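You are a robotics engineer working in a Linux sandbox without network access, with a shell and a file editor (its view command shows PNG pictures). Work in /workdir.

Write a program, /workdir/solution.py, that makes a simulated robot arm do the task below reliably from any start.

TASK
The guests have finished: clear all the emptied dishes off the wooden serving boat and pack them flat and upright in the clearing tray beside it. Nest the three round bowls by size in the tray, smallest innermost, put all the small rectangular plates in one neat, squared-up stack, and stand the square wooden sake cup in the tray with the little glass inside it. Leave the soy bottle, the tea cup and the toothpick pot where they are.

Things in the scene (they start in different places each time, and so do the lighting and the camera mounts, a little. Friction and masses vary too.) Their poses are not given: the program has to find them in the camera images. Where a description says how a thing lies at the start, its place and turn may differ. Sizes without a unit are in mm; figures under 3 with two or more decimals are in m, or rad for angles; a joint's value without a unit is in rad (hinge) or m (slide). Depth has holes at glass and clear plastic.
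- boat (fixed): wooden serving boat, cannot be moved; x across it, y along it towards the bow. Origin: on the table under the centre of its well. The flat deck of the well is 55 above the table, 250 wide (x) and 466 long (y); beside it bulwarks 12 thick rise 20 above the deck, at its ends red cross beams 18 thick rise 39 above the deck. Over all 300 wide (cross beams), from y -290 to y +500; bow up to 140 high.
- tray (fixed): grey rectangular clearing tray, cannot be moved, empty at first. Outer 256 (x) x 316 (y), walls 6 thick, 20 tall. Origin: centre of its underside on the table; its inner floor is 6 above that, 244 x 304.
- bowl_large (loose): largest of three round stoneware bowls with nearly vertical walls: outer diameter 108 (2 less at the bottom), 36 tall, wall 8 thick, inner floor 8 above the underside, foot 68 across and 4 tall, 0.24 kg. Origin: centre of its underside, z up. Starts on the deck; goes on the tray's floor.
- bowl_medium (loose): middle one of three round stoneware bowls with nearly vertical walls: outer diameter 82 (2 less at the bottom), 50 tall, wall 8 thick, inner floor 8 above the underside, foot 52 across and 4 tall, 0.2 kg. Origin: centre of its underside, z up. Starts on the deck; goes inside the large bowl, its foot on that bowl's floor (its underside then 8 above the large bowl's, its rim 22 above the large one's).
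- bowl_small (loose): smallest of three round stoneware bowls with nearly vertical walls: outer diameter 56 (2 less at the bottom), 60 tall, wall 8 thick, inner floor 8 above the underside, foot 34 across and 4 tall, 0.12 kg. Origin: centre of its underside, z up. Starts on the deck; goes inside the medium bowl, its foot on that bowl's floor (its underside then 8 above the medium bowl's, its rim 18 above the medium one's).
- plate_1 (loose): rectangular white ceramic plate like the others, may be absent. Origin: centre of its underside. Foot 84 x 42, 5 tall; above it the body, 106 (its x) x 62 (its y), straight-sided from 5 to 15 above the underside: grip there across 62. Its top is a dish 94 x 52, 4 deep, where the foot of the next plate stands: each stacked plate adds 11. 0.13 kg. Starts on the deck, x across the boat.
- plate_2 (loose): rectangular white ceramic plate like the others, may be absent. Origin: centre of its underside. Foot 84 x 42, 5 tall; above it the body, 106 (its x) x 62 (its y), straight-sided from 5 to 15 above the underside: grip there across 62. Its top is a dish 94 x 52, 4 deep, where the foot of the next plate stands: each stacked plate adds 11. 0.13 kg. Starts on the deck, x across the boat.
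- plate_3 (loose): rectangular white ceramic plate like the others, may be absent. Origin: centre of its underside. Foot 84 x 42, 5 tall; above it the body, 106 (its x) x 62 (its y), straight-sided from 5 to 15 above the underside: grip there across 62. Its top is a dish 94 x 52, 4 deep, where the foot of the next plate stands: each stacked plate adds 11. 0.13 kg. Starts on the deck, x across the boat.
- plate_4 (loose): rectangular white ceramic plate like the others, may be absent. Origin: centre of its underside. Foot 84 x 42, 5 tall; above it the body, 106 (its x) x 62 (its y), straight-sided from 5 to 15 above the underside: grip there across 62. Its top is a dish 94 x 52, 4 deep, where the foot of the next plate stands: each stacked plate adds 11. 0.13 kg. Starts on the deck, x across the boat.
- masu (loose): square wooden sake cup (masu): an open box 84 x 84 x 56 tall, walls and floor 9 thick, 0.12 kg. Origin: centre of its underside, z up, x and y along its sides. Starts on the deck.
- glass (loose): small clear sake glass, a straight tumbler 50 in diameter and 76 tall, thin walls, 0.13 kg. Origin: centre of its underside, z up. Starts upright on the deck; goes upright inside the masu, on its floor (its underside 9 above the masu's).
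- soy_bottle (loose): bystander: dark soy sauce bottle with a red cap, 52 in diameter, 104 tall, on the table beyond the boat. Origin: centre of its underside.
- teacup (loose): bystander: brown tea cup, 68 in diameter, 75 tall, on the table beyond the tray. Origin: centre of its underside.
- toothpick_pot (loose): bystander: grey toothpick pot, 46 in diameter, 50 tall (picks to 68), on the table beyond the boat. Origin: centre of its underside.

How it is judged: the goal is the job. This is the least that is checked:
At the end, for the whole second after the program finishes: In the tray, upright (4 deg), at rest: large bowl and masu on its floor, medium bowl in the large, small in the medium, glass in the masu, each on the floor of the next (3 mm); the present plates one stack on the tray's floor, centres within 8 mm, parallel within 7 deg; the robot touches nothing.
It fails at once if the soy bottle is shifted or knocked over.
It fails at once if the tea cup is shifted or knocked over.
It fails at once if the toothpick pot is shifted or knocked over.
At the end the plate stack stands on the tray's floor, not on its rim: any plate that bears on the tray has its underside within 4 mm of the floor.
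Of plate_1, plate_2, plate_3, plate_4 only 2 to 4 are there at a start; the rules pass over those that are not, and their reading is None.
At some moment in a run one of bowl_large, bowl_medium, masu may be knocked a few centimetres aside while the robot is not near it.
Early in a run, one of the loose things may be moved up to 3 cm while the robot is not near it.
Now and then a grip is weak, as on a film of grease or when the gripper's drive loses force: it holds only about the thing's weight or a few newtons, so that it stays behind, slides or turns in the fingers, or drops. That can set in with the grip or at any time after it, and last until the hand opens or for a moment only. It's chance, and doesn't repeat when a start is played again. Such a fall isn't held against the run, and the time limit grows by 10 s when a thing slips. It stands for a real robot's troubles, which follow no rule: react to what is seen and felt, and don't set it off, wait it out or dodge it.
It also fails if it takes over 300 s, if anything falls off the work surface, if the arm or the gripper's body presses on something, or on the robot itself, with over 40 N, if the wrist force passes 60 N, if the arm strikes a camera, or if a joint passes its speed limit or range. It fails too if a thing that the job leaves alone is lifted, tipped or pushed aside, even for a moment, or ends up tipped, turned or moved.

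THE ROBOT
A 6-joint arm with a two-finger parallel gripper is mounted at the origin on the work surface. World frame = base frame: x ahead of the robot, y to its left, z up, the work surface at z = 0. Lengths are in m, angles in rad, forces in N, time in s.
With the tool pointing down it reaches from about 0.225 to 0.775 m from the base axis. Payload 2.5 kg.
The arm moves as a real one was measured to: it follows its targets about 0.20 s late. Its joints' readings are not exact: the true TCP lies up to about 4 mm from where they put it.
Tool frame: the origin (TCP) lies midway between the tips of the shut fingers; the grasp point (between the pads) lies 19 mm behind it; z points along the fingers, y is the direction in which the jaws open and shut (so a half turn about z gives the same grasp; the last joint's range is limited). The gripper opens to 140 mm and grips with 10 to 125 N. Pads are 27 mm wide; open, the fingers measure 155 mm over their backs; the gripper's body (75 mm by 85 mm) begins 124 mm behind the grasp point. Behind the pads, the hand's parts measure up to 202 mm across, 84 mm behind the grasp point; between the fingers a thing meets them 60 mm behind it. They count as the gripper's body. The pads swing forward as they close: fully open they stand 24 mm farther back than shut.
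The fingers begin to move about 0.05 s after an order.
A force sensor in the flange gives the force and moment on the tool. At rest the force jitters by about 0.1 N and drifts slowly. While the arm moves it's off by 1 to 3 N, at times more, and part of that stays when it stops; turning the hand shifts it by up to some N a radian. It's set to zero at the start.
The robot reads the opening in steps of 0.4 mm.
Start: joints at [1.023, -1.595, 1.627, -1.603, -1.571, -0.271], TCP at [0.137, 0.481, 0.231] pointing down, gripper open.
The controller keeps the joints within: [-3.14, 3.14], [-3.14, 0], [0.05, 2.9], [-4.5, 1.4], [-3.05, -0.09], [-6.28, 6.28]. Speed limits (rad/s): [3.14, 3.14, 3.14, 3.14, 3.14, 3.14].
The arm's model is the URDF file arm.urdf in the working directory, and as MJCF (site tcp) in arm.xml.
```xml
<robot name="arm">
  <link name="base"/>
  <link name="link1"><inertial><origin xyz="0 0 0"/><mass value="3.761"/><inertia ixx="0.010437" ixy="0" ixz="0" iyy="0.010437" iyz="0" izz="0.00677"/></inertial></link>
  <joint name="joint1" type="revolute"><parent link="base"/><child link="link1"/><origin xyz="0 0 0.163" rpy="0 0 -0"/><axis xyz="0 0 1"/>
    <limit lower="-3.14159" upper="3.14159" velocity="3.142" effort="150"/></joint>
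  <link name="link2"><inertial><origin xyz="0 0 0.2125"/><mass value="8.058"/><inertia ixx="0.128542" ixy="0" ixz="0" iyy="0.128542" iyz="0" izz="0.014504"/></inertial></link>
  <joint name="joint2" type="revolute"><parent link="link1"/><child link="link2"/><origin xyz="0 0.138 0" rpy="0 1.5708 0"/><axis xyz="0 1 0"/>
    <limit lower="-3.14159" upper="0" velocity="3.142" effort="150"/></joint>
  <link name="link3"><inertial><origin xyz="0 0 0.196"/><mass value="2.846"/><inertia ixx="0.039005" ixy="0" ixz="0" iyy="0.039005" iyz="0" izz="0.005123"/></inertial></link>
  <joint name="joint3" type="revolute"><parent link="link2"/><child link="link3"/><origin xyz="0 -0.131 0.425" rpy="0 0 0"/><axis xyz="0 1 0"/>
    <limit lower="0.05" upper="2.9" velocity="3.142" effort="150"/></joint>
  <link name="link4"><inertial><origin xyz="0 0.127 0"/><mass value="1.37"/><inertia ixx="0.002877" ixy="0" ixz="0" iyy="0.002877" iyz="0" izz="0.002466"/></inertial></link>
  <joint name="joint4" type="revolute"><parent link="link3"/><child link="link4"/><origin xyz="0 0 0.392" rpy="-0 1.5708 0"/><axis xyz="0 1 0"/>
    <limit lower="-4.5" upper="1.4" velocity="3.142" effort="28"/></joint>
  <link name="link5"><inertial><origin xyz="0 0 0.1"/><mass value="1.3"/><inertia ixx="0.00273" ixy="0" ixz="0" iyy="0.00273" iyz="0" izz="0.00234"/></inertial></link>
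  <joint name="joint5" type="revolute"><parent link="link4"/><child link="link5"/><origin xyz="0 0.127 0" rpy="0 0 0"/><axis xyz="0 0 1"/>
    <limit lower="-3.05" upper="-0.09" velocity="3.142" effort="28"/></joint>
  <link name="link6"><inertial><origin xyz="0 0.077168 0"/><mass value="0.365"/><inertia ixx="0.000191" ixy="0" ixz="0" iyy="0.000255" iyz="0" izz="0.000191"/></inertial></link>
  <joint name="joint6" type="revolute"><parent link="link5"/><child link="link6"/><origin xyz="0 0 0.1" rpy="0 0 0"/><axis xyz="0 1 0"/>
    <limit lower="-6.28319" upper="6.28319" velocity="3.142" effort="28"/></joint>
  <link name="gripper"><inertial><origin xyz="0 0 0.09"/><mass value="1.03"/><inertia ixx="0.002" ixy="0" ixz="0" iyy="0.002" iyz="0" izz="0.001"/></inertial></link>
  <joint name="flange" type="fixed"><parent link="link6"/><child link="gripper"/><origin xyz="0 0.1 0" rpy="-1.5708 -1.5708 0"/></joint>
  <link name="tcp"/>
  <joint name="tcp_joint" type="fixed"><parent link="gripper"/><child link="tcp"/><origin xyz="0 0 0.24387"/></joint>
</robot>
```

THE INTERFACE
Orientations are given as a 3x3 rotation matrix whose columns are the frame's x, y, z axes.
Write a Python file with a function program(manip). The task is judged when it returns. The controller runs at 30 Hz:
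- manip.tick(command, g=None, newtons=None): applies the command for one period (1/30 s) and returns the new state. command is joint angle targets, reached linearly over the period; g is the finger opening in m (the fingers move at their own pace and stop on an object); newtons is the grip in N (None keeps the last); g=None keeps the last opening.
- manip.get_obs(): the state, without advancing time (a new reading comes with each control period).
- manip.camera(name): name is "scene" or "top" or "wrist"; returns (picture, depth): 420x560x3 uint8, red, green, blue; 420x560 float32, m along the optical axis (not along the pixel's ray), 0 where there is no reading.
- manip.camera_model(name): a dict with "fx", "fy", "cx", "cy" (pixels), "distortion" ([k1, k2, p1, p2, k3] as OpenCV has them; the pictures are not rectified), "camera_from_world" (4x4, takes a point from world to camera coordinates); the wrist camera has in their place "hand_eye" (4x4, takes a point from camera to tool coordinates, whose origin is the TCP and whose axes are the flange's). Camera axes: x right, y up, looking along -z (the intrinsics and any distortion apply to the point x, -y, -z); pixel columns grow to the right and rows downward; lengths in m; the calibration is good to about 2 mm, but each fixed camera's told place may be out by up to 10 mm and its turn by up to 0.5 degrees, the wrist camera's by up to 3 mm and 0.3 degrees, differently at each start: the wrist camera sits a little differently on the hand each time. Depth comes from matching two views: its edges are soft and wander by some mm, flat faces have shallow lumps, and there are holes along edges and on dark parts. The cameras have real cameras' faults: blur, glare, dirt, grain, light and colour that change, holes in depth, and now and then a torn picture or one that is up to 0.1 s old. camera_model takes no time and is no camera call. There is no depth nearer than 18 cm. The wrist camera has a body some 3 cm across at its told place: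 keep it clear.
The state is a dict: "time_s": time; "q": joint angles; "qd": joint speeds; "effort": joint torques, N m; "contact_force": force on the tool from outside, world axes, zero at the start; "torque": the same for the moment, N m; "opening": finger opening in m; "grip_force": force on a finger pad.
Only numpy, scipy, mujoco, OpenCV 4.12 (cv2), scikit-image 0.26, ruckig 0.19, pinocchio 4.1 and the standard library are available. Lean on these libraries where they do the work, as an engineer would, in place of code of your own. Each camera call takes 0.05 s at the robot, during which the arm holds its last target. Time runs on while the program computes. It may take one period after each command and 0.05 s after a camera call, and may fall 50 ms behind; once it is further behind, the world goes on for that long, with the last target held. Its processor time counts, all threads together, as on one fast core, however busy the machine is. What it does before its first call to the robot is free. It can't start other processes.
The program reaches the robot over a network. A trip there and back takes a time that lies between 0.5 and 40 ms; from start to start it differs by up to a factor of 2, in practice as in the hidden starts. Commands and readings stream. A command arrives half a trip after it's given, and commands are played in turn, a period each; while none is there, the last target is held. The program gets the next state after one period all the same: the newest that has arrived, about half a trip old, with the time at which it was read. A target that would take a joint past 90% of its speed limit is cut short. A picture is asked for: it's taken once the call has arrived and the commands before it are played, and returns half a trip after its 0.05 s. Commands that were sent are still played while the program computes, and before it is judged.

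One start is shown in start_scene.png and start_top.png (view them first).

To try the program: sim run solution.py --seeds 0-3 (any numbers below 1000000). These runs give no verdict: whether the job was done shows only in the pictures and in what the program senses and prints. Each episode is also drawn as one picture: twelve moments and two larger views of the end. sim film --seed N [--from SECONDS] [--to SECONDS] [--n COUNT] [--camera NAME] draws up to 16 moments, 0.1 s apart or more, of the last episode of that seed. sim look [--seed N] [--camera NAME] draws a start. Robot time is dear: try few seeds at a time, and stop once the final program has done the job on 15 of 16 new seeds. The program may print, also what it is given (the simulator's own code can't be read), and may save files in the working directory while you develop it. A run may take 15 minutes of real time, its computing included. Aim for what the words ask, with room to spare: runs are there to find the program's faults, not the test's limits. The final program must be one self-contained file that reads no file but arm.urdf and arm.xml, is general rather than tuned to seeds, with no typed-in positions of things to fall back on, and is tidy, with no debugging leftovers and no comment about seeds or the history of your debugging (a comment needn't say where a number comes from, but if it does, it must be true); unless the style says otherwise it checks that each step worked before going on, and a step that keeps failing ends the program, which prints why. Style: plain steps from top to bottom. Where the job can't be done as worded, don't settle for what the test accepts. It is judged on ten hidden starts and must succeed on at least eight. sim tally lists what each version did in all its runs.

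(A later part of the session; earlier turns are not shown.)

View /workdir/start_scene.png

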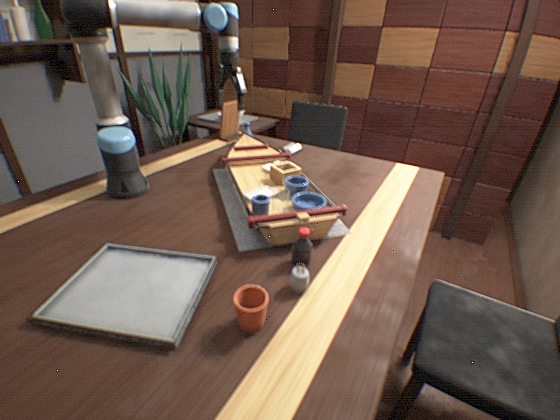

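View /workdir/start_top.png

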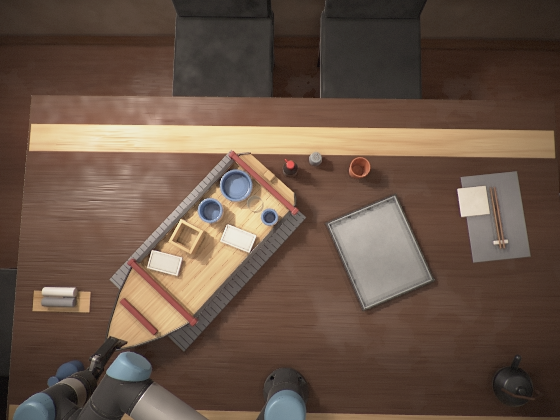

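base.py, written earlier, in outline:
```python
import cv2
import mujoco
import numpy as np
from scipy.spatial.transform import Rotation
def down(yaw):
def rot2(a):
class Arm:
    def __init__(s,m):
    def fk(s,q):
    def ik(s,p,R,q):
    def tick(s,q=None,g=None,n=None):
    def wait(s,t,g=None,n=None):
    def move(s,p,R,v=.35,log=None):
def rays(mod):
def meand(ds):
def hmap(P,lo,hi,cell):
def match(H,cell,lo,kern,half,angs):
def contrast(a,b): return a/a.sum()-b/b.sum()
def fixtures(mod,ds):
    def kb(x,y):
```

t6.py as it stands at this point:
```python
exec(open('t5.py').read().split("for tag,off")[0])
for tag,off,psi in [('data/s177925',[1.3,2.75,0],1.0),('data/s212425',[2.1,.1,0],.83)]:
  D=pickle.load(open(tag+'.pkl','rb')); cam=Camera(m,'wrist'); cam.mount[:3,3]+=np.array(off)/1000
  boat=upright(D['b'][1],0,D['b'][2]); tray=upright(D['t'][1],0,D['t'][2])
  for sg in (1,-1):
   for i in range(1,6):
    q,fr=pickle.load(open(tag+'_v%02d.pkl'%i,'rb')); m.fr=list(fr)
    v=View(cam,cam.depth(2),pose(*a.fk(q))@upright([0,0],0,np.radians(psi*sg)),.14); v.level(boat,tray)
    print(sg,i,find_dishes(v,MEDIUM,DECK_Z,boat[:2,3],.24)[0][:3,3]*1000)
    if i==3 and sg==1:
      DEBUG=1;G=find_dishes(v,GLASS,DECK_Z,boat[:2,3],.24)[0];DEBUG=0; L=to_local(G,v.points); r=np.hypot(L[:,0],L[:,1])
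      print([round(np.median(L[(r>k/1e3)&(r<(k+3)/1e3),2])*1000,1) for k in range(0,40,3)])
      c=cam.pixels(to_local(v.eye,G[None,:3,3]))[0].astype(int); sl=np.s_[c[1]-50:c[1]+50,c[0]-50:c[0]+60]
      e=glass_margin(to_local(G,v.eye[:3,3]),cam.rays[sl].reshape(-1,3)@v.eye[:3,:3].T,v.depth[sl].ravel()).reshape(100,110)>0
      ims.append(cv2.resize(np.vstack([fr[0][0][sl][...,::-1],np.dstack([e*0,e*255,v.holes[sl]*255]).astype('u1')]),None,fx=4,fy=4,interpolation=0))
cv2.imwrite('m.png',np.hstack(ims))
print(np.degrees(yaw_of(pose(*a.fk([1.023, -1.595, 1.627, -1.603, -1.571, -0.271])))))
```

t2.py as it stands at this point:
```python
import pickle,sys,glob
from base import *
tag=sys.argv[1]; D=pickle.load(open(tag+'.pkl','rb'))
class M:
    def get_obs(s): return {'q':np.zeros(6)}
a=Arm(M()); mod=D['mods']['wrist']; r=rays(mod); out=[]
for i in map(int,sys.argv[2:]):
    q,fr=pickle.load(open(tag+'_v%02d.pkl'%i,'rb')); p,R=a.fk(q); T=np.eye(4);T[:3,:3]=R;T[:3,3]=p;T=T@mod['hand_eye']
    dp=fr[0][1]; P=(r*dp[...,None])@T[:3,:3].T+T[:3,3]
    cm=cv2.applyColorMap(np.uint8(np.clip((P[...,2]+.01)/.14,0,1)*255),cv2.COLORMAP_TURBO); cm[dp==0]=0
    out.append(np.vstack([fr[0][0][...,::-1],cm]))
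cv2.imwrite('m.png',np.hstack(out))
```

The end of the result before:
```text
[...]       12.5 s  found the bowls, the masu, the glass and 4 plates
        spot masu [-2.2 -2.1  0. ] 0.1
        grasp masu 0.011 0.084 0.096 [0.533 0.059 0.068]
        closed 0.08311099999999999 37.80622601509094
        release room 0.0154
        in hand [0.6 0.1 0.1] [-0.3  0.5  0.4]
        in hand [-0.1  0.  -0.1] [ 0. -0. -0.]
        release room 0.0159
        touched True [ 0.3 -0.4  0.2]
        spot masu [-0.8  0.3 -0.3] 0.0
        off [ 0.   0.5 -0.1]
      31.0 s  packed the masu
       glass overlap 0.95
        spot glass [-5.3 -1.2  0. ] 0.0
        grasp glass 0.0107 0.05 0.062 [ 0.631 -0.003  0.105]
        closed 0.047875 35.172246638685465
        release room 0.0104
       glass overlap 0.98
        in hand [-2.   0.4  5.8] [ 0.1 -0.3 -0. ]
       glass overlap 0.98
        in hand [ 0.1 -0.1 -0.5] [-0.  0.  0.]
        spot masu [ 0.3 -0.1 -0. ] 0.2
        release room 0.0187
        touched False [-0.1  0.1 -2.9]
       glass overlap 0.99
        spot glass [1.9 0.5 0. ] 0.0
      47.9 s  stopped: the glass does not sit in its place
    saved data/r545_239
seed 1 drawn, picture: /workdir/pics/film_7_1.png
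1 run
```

```bash
cd /workdir; cat > off.py <<'E'
import pickle,sys,time
exec(open('dev.py').read())
np.set_printoptions(precision=1,suppress=True,linewidth=160)
MODS=pickle.load(open('data/s177925.pkl','rb'))['mods']
class M:
    def get_obs(s): return {'q':np.array([1.023, -1.595, 1.627, -1.603, -1.571, -0.271]),'time_s':0,'opening':.14}
    def camera_model(s,n): return MODS[n]
job=Job(M()); SH={s.name:s for s in (LARGE,MEDIUM,SMALL,MASU,GLASS,PLATE)}
def load(tag):
    job.bystanders,V=pickle.load(open(f'data/{tag}.pkl','rb')); return V
def mk(v):
    job.wrist.mount=v['mount']; d=v['depth']/2e4; d[d==0]=np.nan
    job.boat,job.tray=v['boat'],v['tray']; job.dishes=[Dish(SH[n],T,None,p) for n,T,p in v['dishes']]
    return View(job.wrist,d,v['tool'],v['opening'])
def show(w,lo=-.005,hi=.14):
    z=to_world(w.eye,w.camera.rays*w.depth[...,None])[...,2]
    cm=cv2.applyColorMap(np.uint8(np.clip(np.nan_to_num((z-lo)/(hi-lo)),0,1)*255),cv2.COLORMAP_TURBO); cm[w.holes]=0; cm[w.hand]=128
    return cm
def plot(tag,t0,t1,out='m2.png'):
    L=np.load(f'data/{tag}_log.npy'); L=L[(L[:,0]>t0)&(L[:,0]<t1)]; im=np.full((900,1600,3),255,'u1')
    for k,(n,c) in enumerate([('z',3),('open',4),('grip',5),('fx',6),('fy',7),('fz',8)]):
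        y=L[:,c]; lo,hi=y.min(),y.max()+1e-9
        cv2.polylines(im,[np.c_[(L[:,0]-t0)/(t1-t0)*1600,k*150+145-(y-lo)/(hi-lo)*135].astype('i4')],0,(200,0,0),1)
        cv2.putText(im,f'{n} {lo:.3f}..{hi:.3f}',(5,k*150+20),0,.5,(0,0,255))
    for t in range(int(t0)+1,int(t1)+1,max(1,int((t1-t0)/25))): cv2.putText(im,str(t),(int((t-t0)/(t1-t0)*1600),895),0,.4,(0,0,0))
    cv2.imwrite(out,im)
E
cat > t7.py <<'E'
exec(open('off.py').read())
V=load('r545_239'); print([round(v['t'],1) for v in V]); plot('r545_239',4,48)
ims=[]
for i in (7,8,9,10):
    w=mk(V[i]); ims.append(show(w))
    if i in (7,10):
        w.level(job.boat,job.tray)
        T=fit_glass(w,job.dishes[1].pose if i==7 else upright(job.dishes[0].pose[:2,3],.015)); print(T[:3,3]*1000)
        T=fit_glass(w,T,range(5)); print(T[:3,3]*1000,np.degrees(tilt_of(T)))
cv2.imwrite('m.png',np.vstack([np.hstack(ims[:2]),np.hstack(ims[2:])]))
for tag,off,psi in [('data/s177925',[1.3,2.75,0],1.0),('data/s212425',[2.1,.1,0],.83)]:
  import base; a=base.Arm(M())
  D=pickle.load(open(tag+'.pkl','rb')); cam=Camera(M(),'wrist'); boat=upright(D['b'][1],0,D['b'][2]); tray=upright(D['t'][1],0,D['t'][2])
  for i in (0,2,3):
    q,fr=pickle.load(open(tag+'_v%02d.pkl'%i,'rb')); d=np.maximum(fr[0][1],fr[1][1]); d[d==0]=np.nan
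    v=View(cam,d,pose(*a.fk(q)),.14); v.level(boat,tray); G=find_dishes(v,GLASS,DECK_Z,boat[:2,3],.24)[0]
    h=cv2.dilate(v.holes.astype('u1'),np.ones((15,15)))>0; c=cam.pixels(to_local(v.eye,G[None,:3,3]))[0]; yy,xx=np.mgrid[:420,:560]; h&=(np.hypot(xx-c[0],yy-c[1])<70)&~v.hand
    rays=cam.rays[h]@v.eye[:3,:3].T; dep=v.depth[h]; ho=v.holes[h]
    def res(p):
        global GLASS
        GLASS=Shape('g',(p[2]/1e3,)*2,(p[5]-p[4])/1e3,(p[3]/1e3,)*2,0,0,()); P=upright(G[:2,3]+(p[:2]-10)/1e3,DECK_Z+p[4]/1e3)
        return .5+.5*np.tanh(glass_margin(to_local(P,v.eye[:3,3]),rays,dep)/.0004)-ho
    g0=GLASS; print(least_squares(res,[10,10,25,2,3,76.]).x); GLASS=g0
E
OMP_NUM_THREADS=1 python3 t7.py
```

View /workdir/m.png

View /workdir/m2.png

```text
[4.8, 11.1, 12.5, 17.3, 22.3, 24.8, 31.0, 33.0, 37.4, 40.0, 47.9, 49.1]
   glass overlap 0.96
[631.2  -3.   55. ]
   glass overlap 0.98
[631.1  -3.   51.9] 0.035146814197342786
   glass overlap 0.95
[ 310.9 -219.5   15. ]
   glass overlap 0.99
[ 311.  -219.5   11.2] 0.02018881155691716
   glass overlap 0.95
[ -1.7  33.3  21.2   1.8  63.4 126. ]
   glass overlap 0.98
[ 34.3 -37.8  33.2   7.9 -97.3  -3.3]
   glass overlap 0.93
[   7.7   -6.    34.4    7.  -112.1   -5.3]
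   glass overlap 0.96
[ -1.2  40.7  19.5   1.5  94.7 153. ]
   glass overlap 0.96
[  26.1  -32.5   34.4    7.6 -106.4   -5.2]
   glass overlap 0.95
[  -5.1   -3.2   34.2    6.7 -106.6   -4.1]
```

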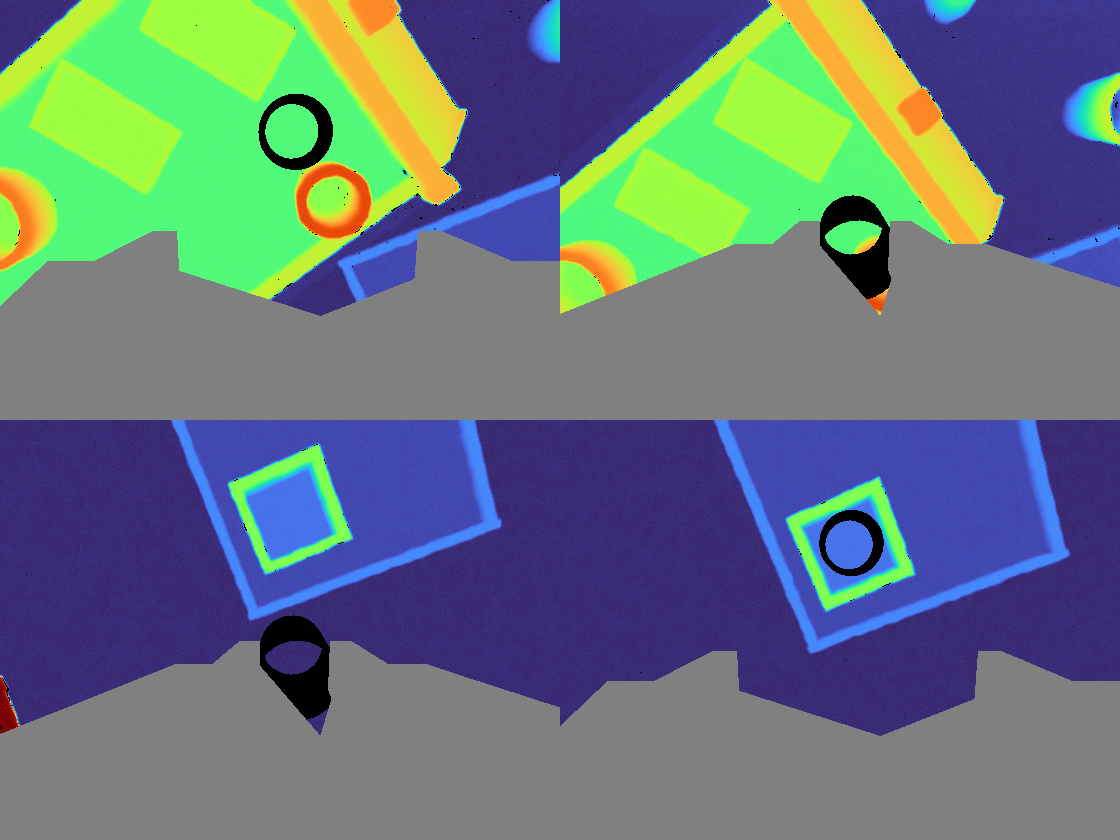

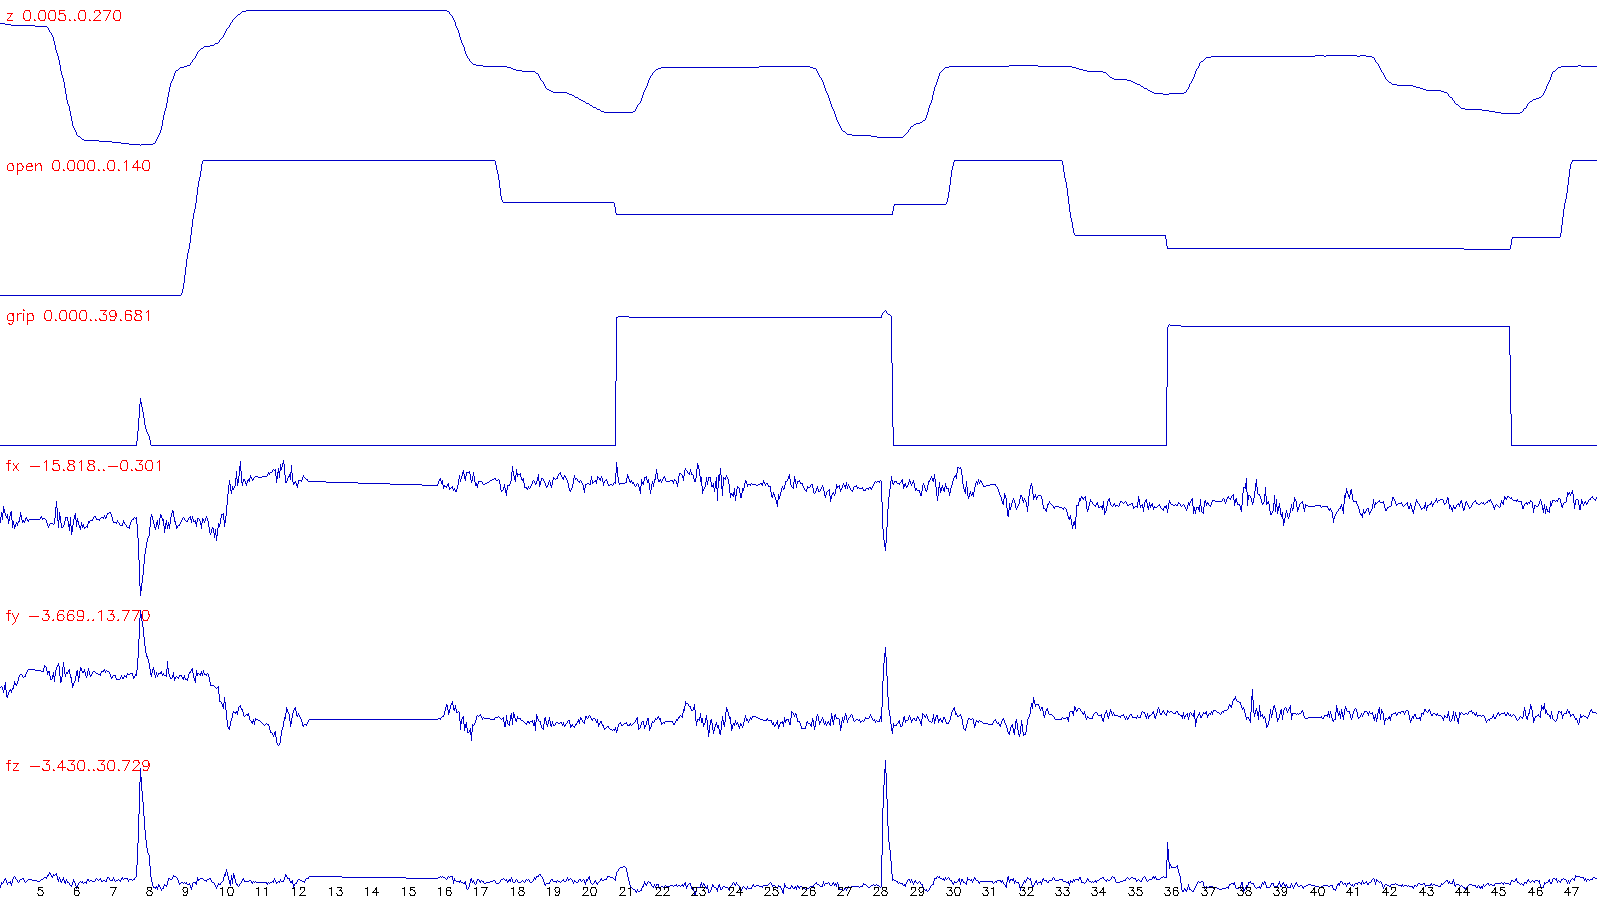

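```bash
cd /workdir; cat > t8.py <<'E'
exec(open('off.py').read())
V=load('r545_239'); DEBUG=0
import dataclasses
w7=mk(V[7]); w7.level(job.boat,job.tray); G=fit_glass(w7,job.dishes[1].pose)
held=pose([0,0,.076-.024-tip_setback(.05)],np.diag([1.,-1,-1]))
for R,wall in [(.025,.002),(.0247,.002),(.0245,.002),(.0245,.0015),(.0245,.0025),(.0242,.002)]:
    GLASS=dataclasses.replace(GLASS,half=(R,R),wall=(wall,wall)); DEBUG=1
    w=mk(V[8]); T=fit_glass(w,w.tool@held,range(5)); print(R,wall,((np.linalg.inv(w.tool)@T)-held)[:3,3]*1000, fit_glass(w7,G,range(5))[:3,3]*1000)
E
OMP_NUM_THREADS=1 python3 t8.py
```

```text
   glass overlap 0.98
   glass overlap 0.98
0.025 0.002 [-2.   0.4  5.8] [631.1  -3.   51.9]
   glass overlap 0.98
   glass overlap 0.98
0.0247 0.002 [-1.3  0.3  3. ] [631.2  -3.   56.2]
   glass overlap 0.98
   glass overlap 0.97
0.0245 0.002 [-0.8  0.3  1.2] [631.2  -2.8  58.4]
   glass overlap 0.98
   glass overlap 0.97
0.0245 0.0015 [-1.   0.3  3.2] [631.2  -2.9  56.8]
   glass overlap 0.98
   glass overlap 0.91
0.0245 0.0025 [-0.6  0.2 -0.8] [631.3  -2.7  59.6]
   glass overlap 0.99
   glass overlap 0.97
0.0242 0.002 [-0.   0.1 -1.8] [631.3  -2.6  61.4]
```

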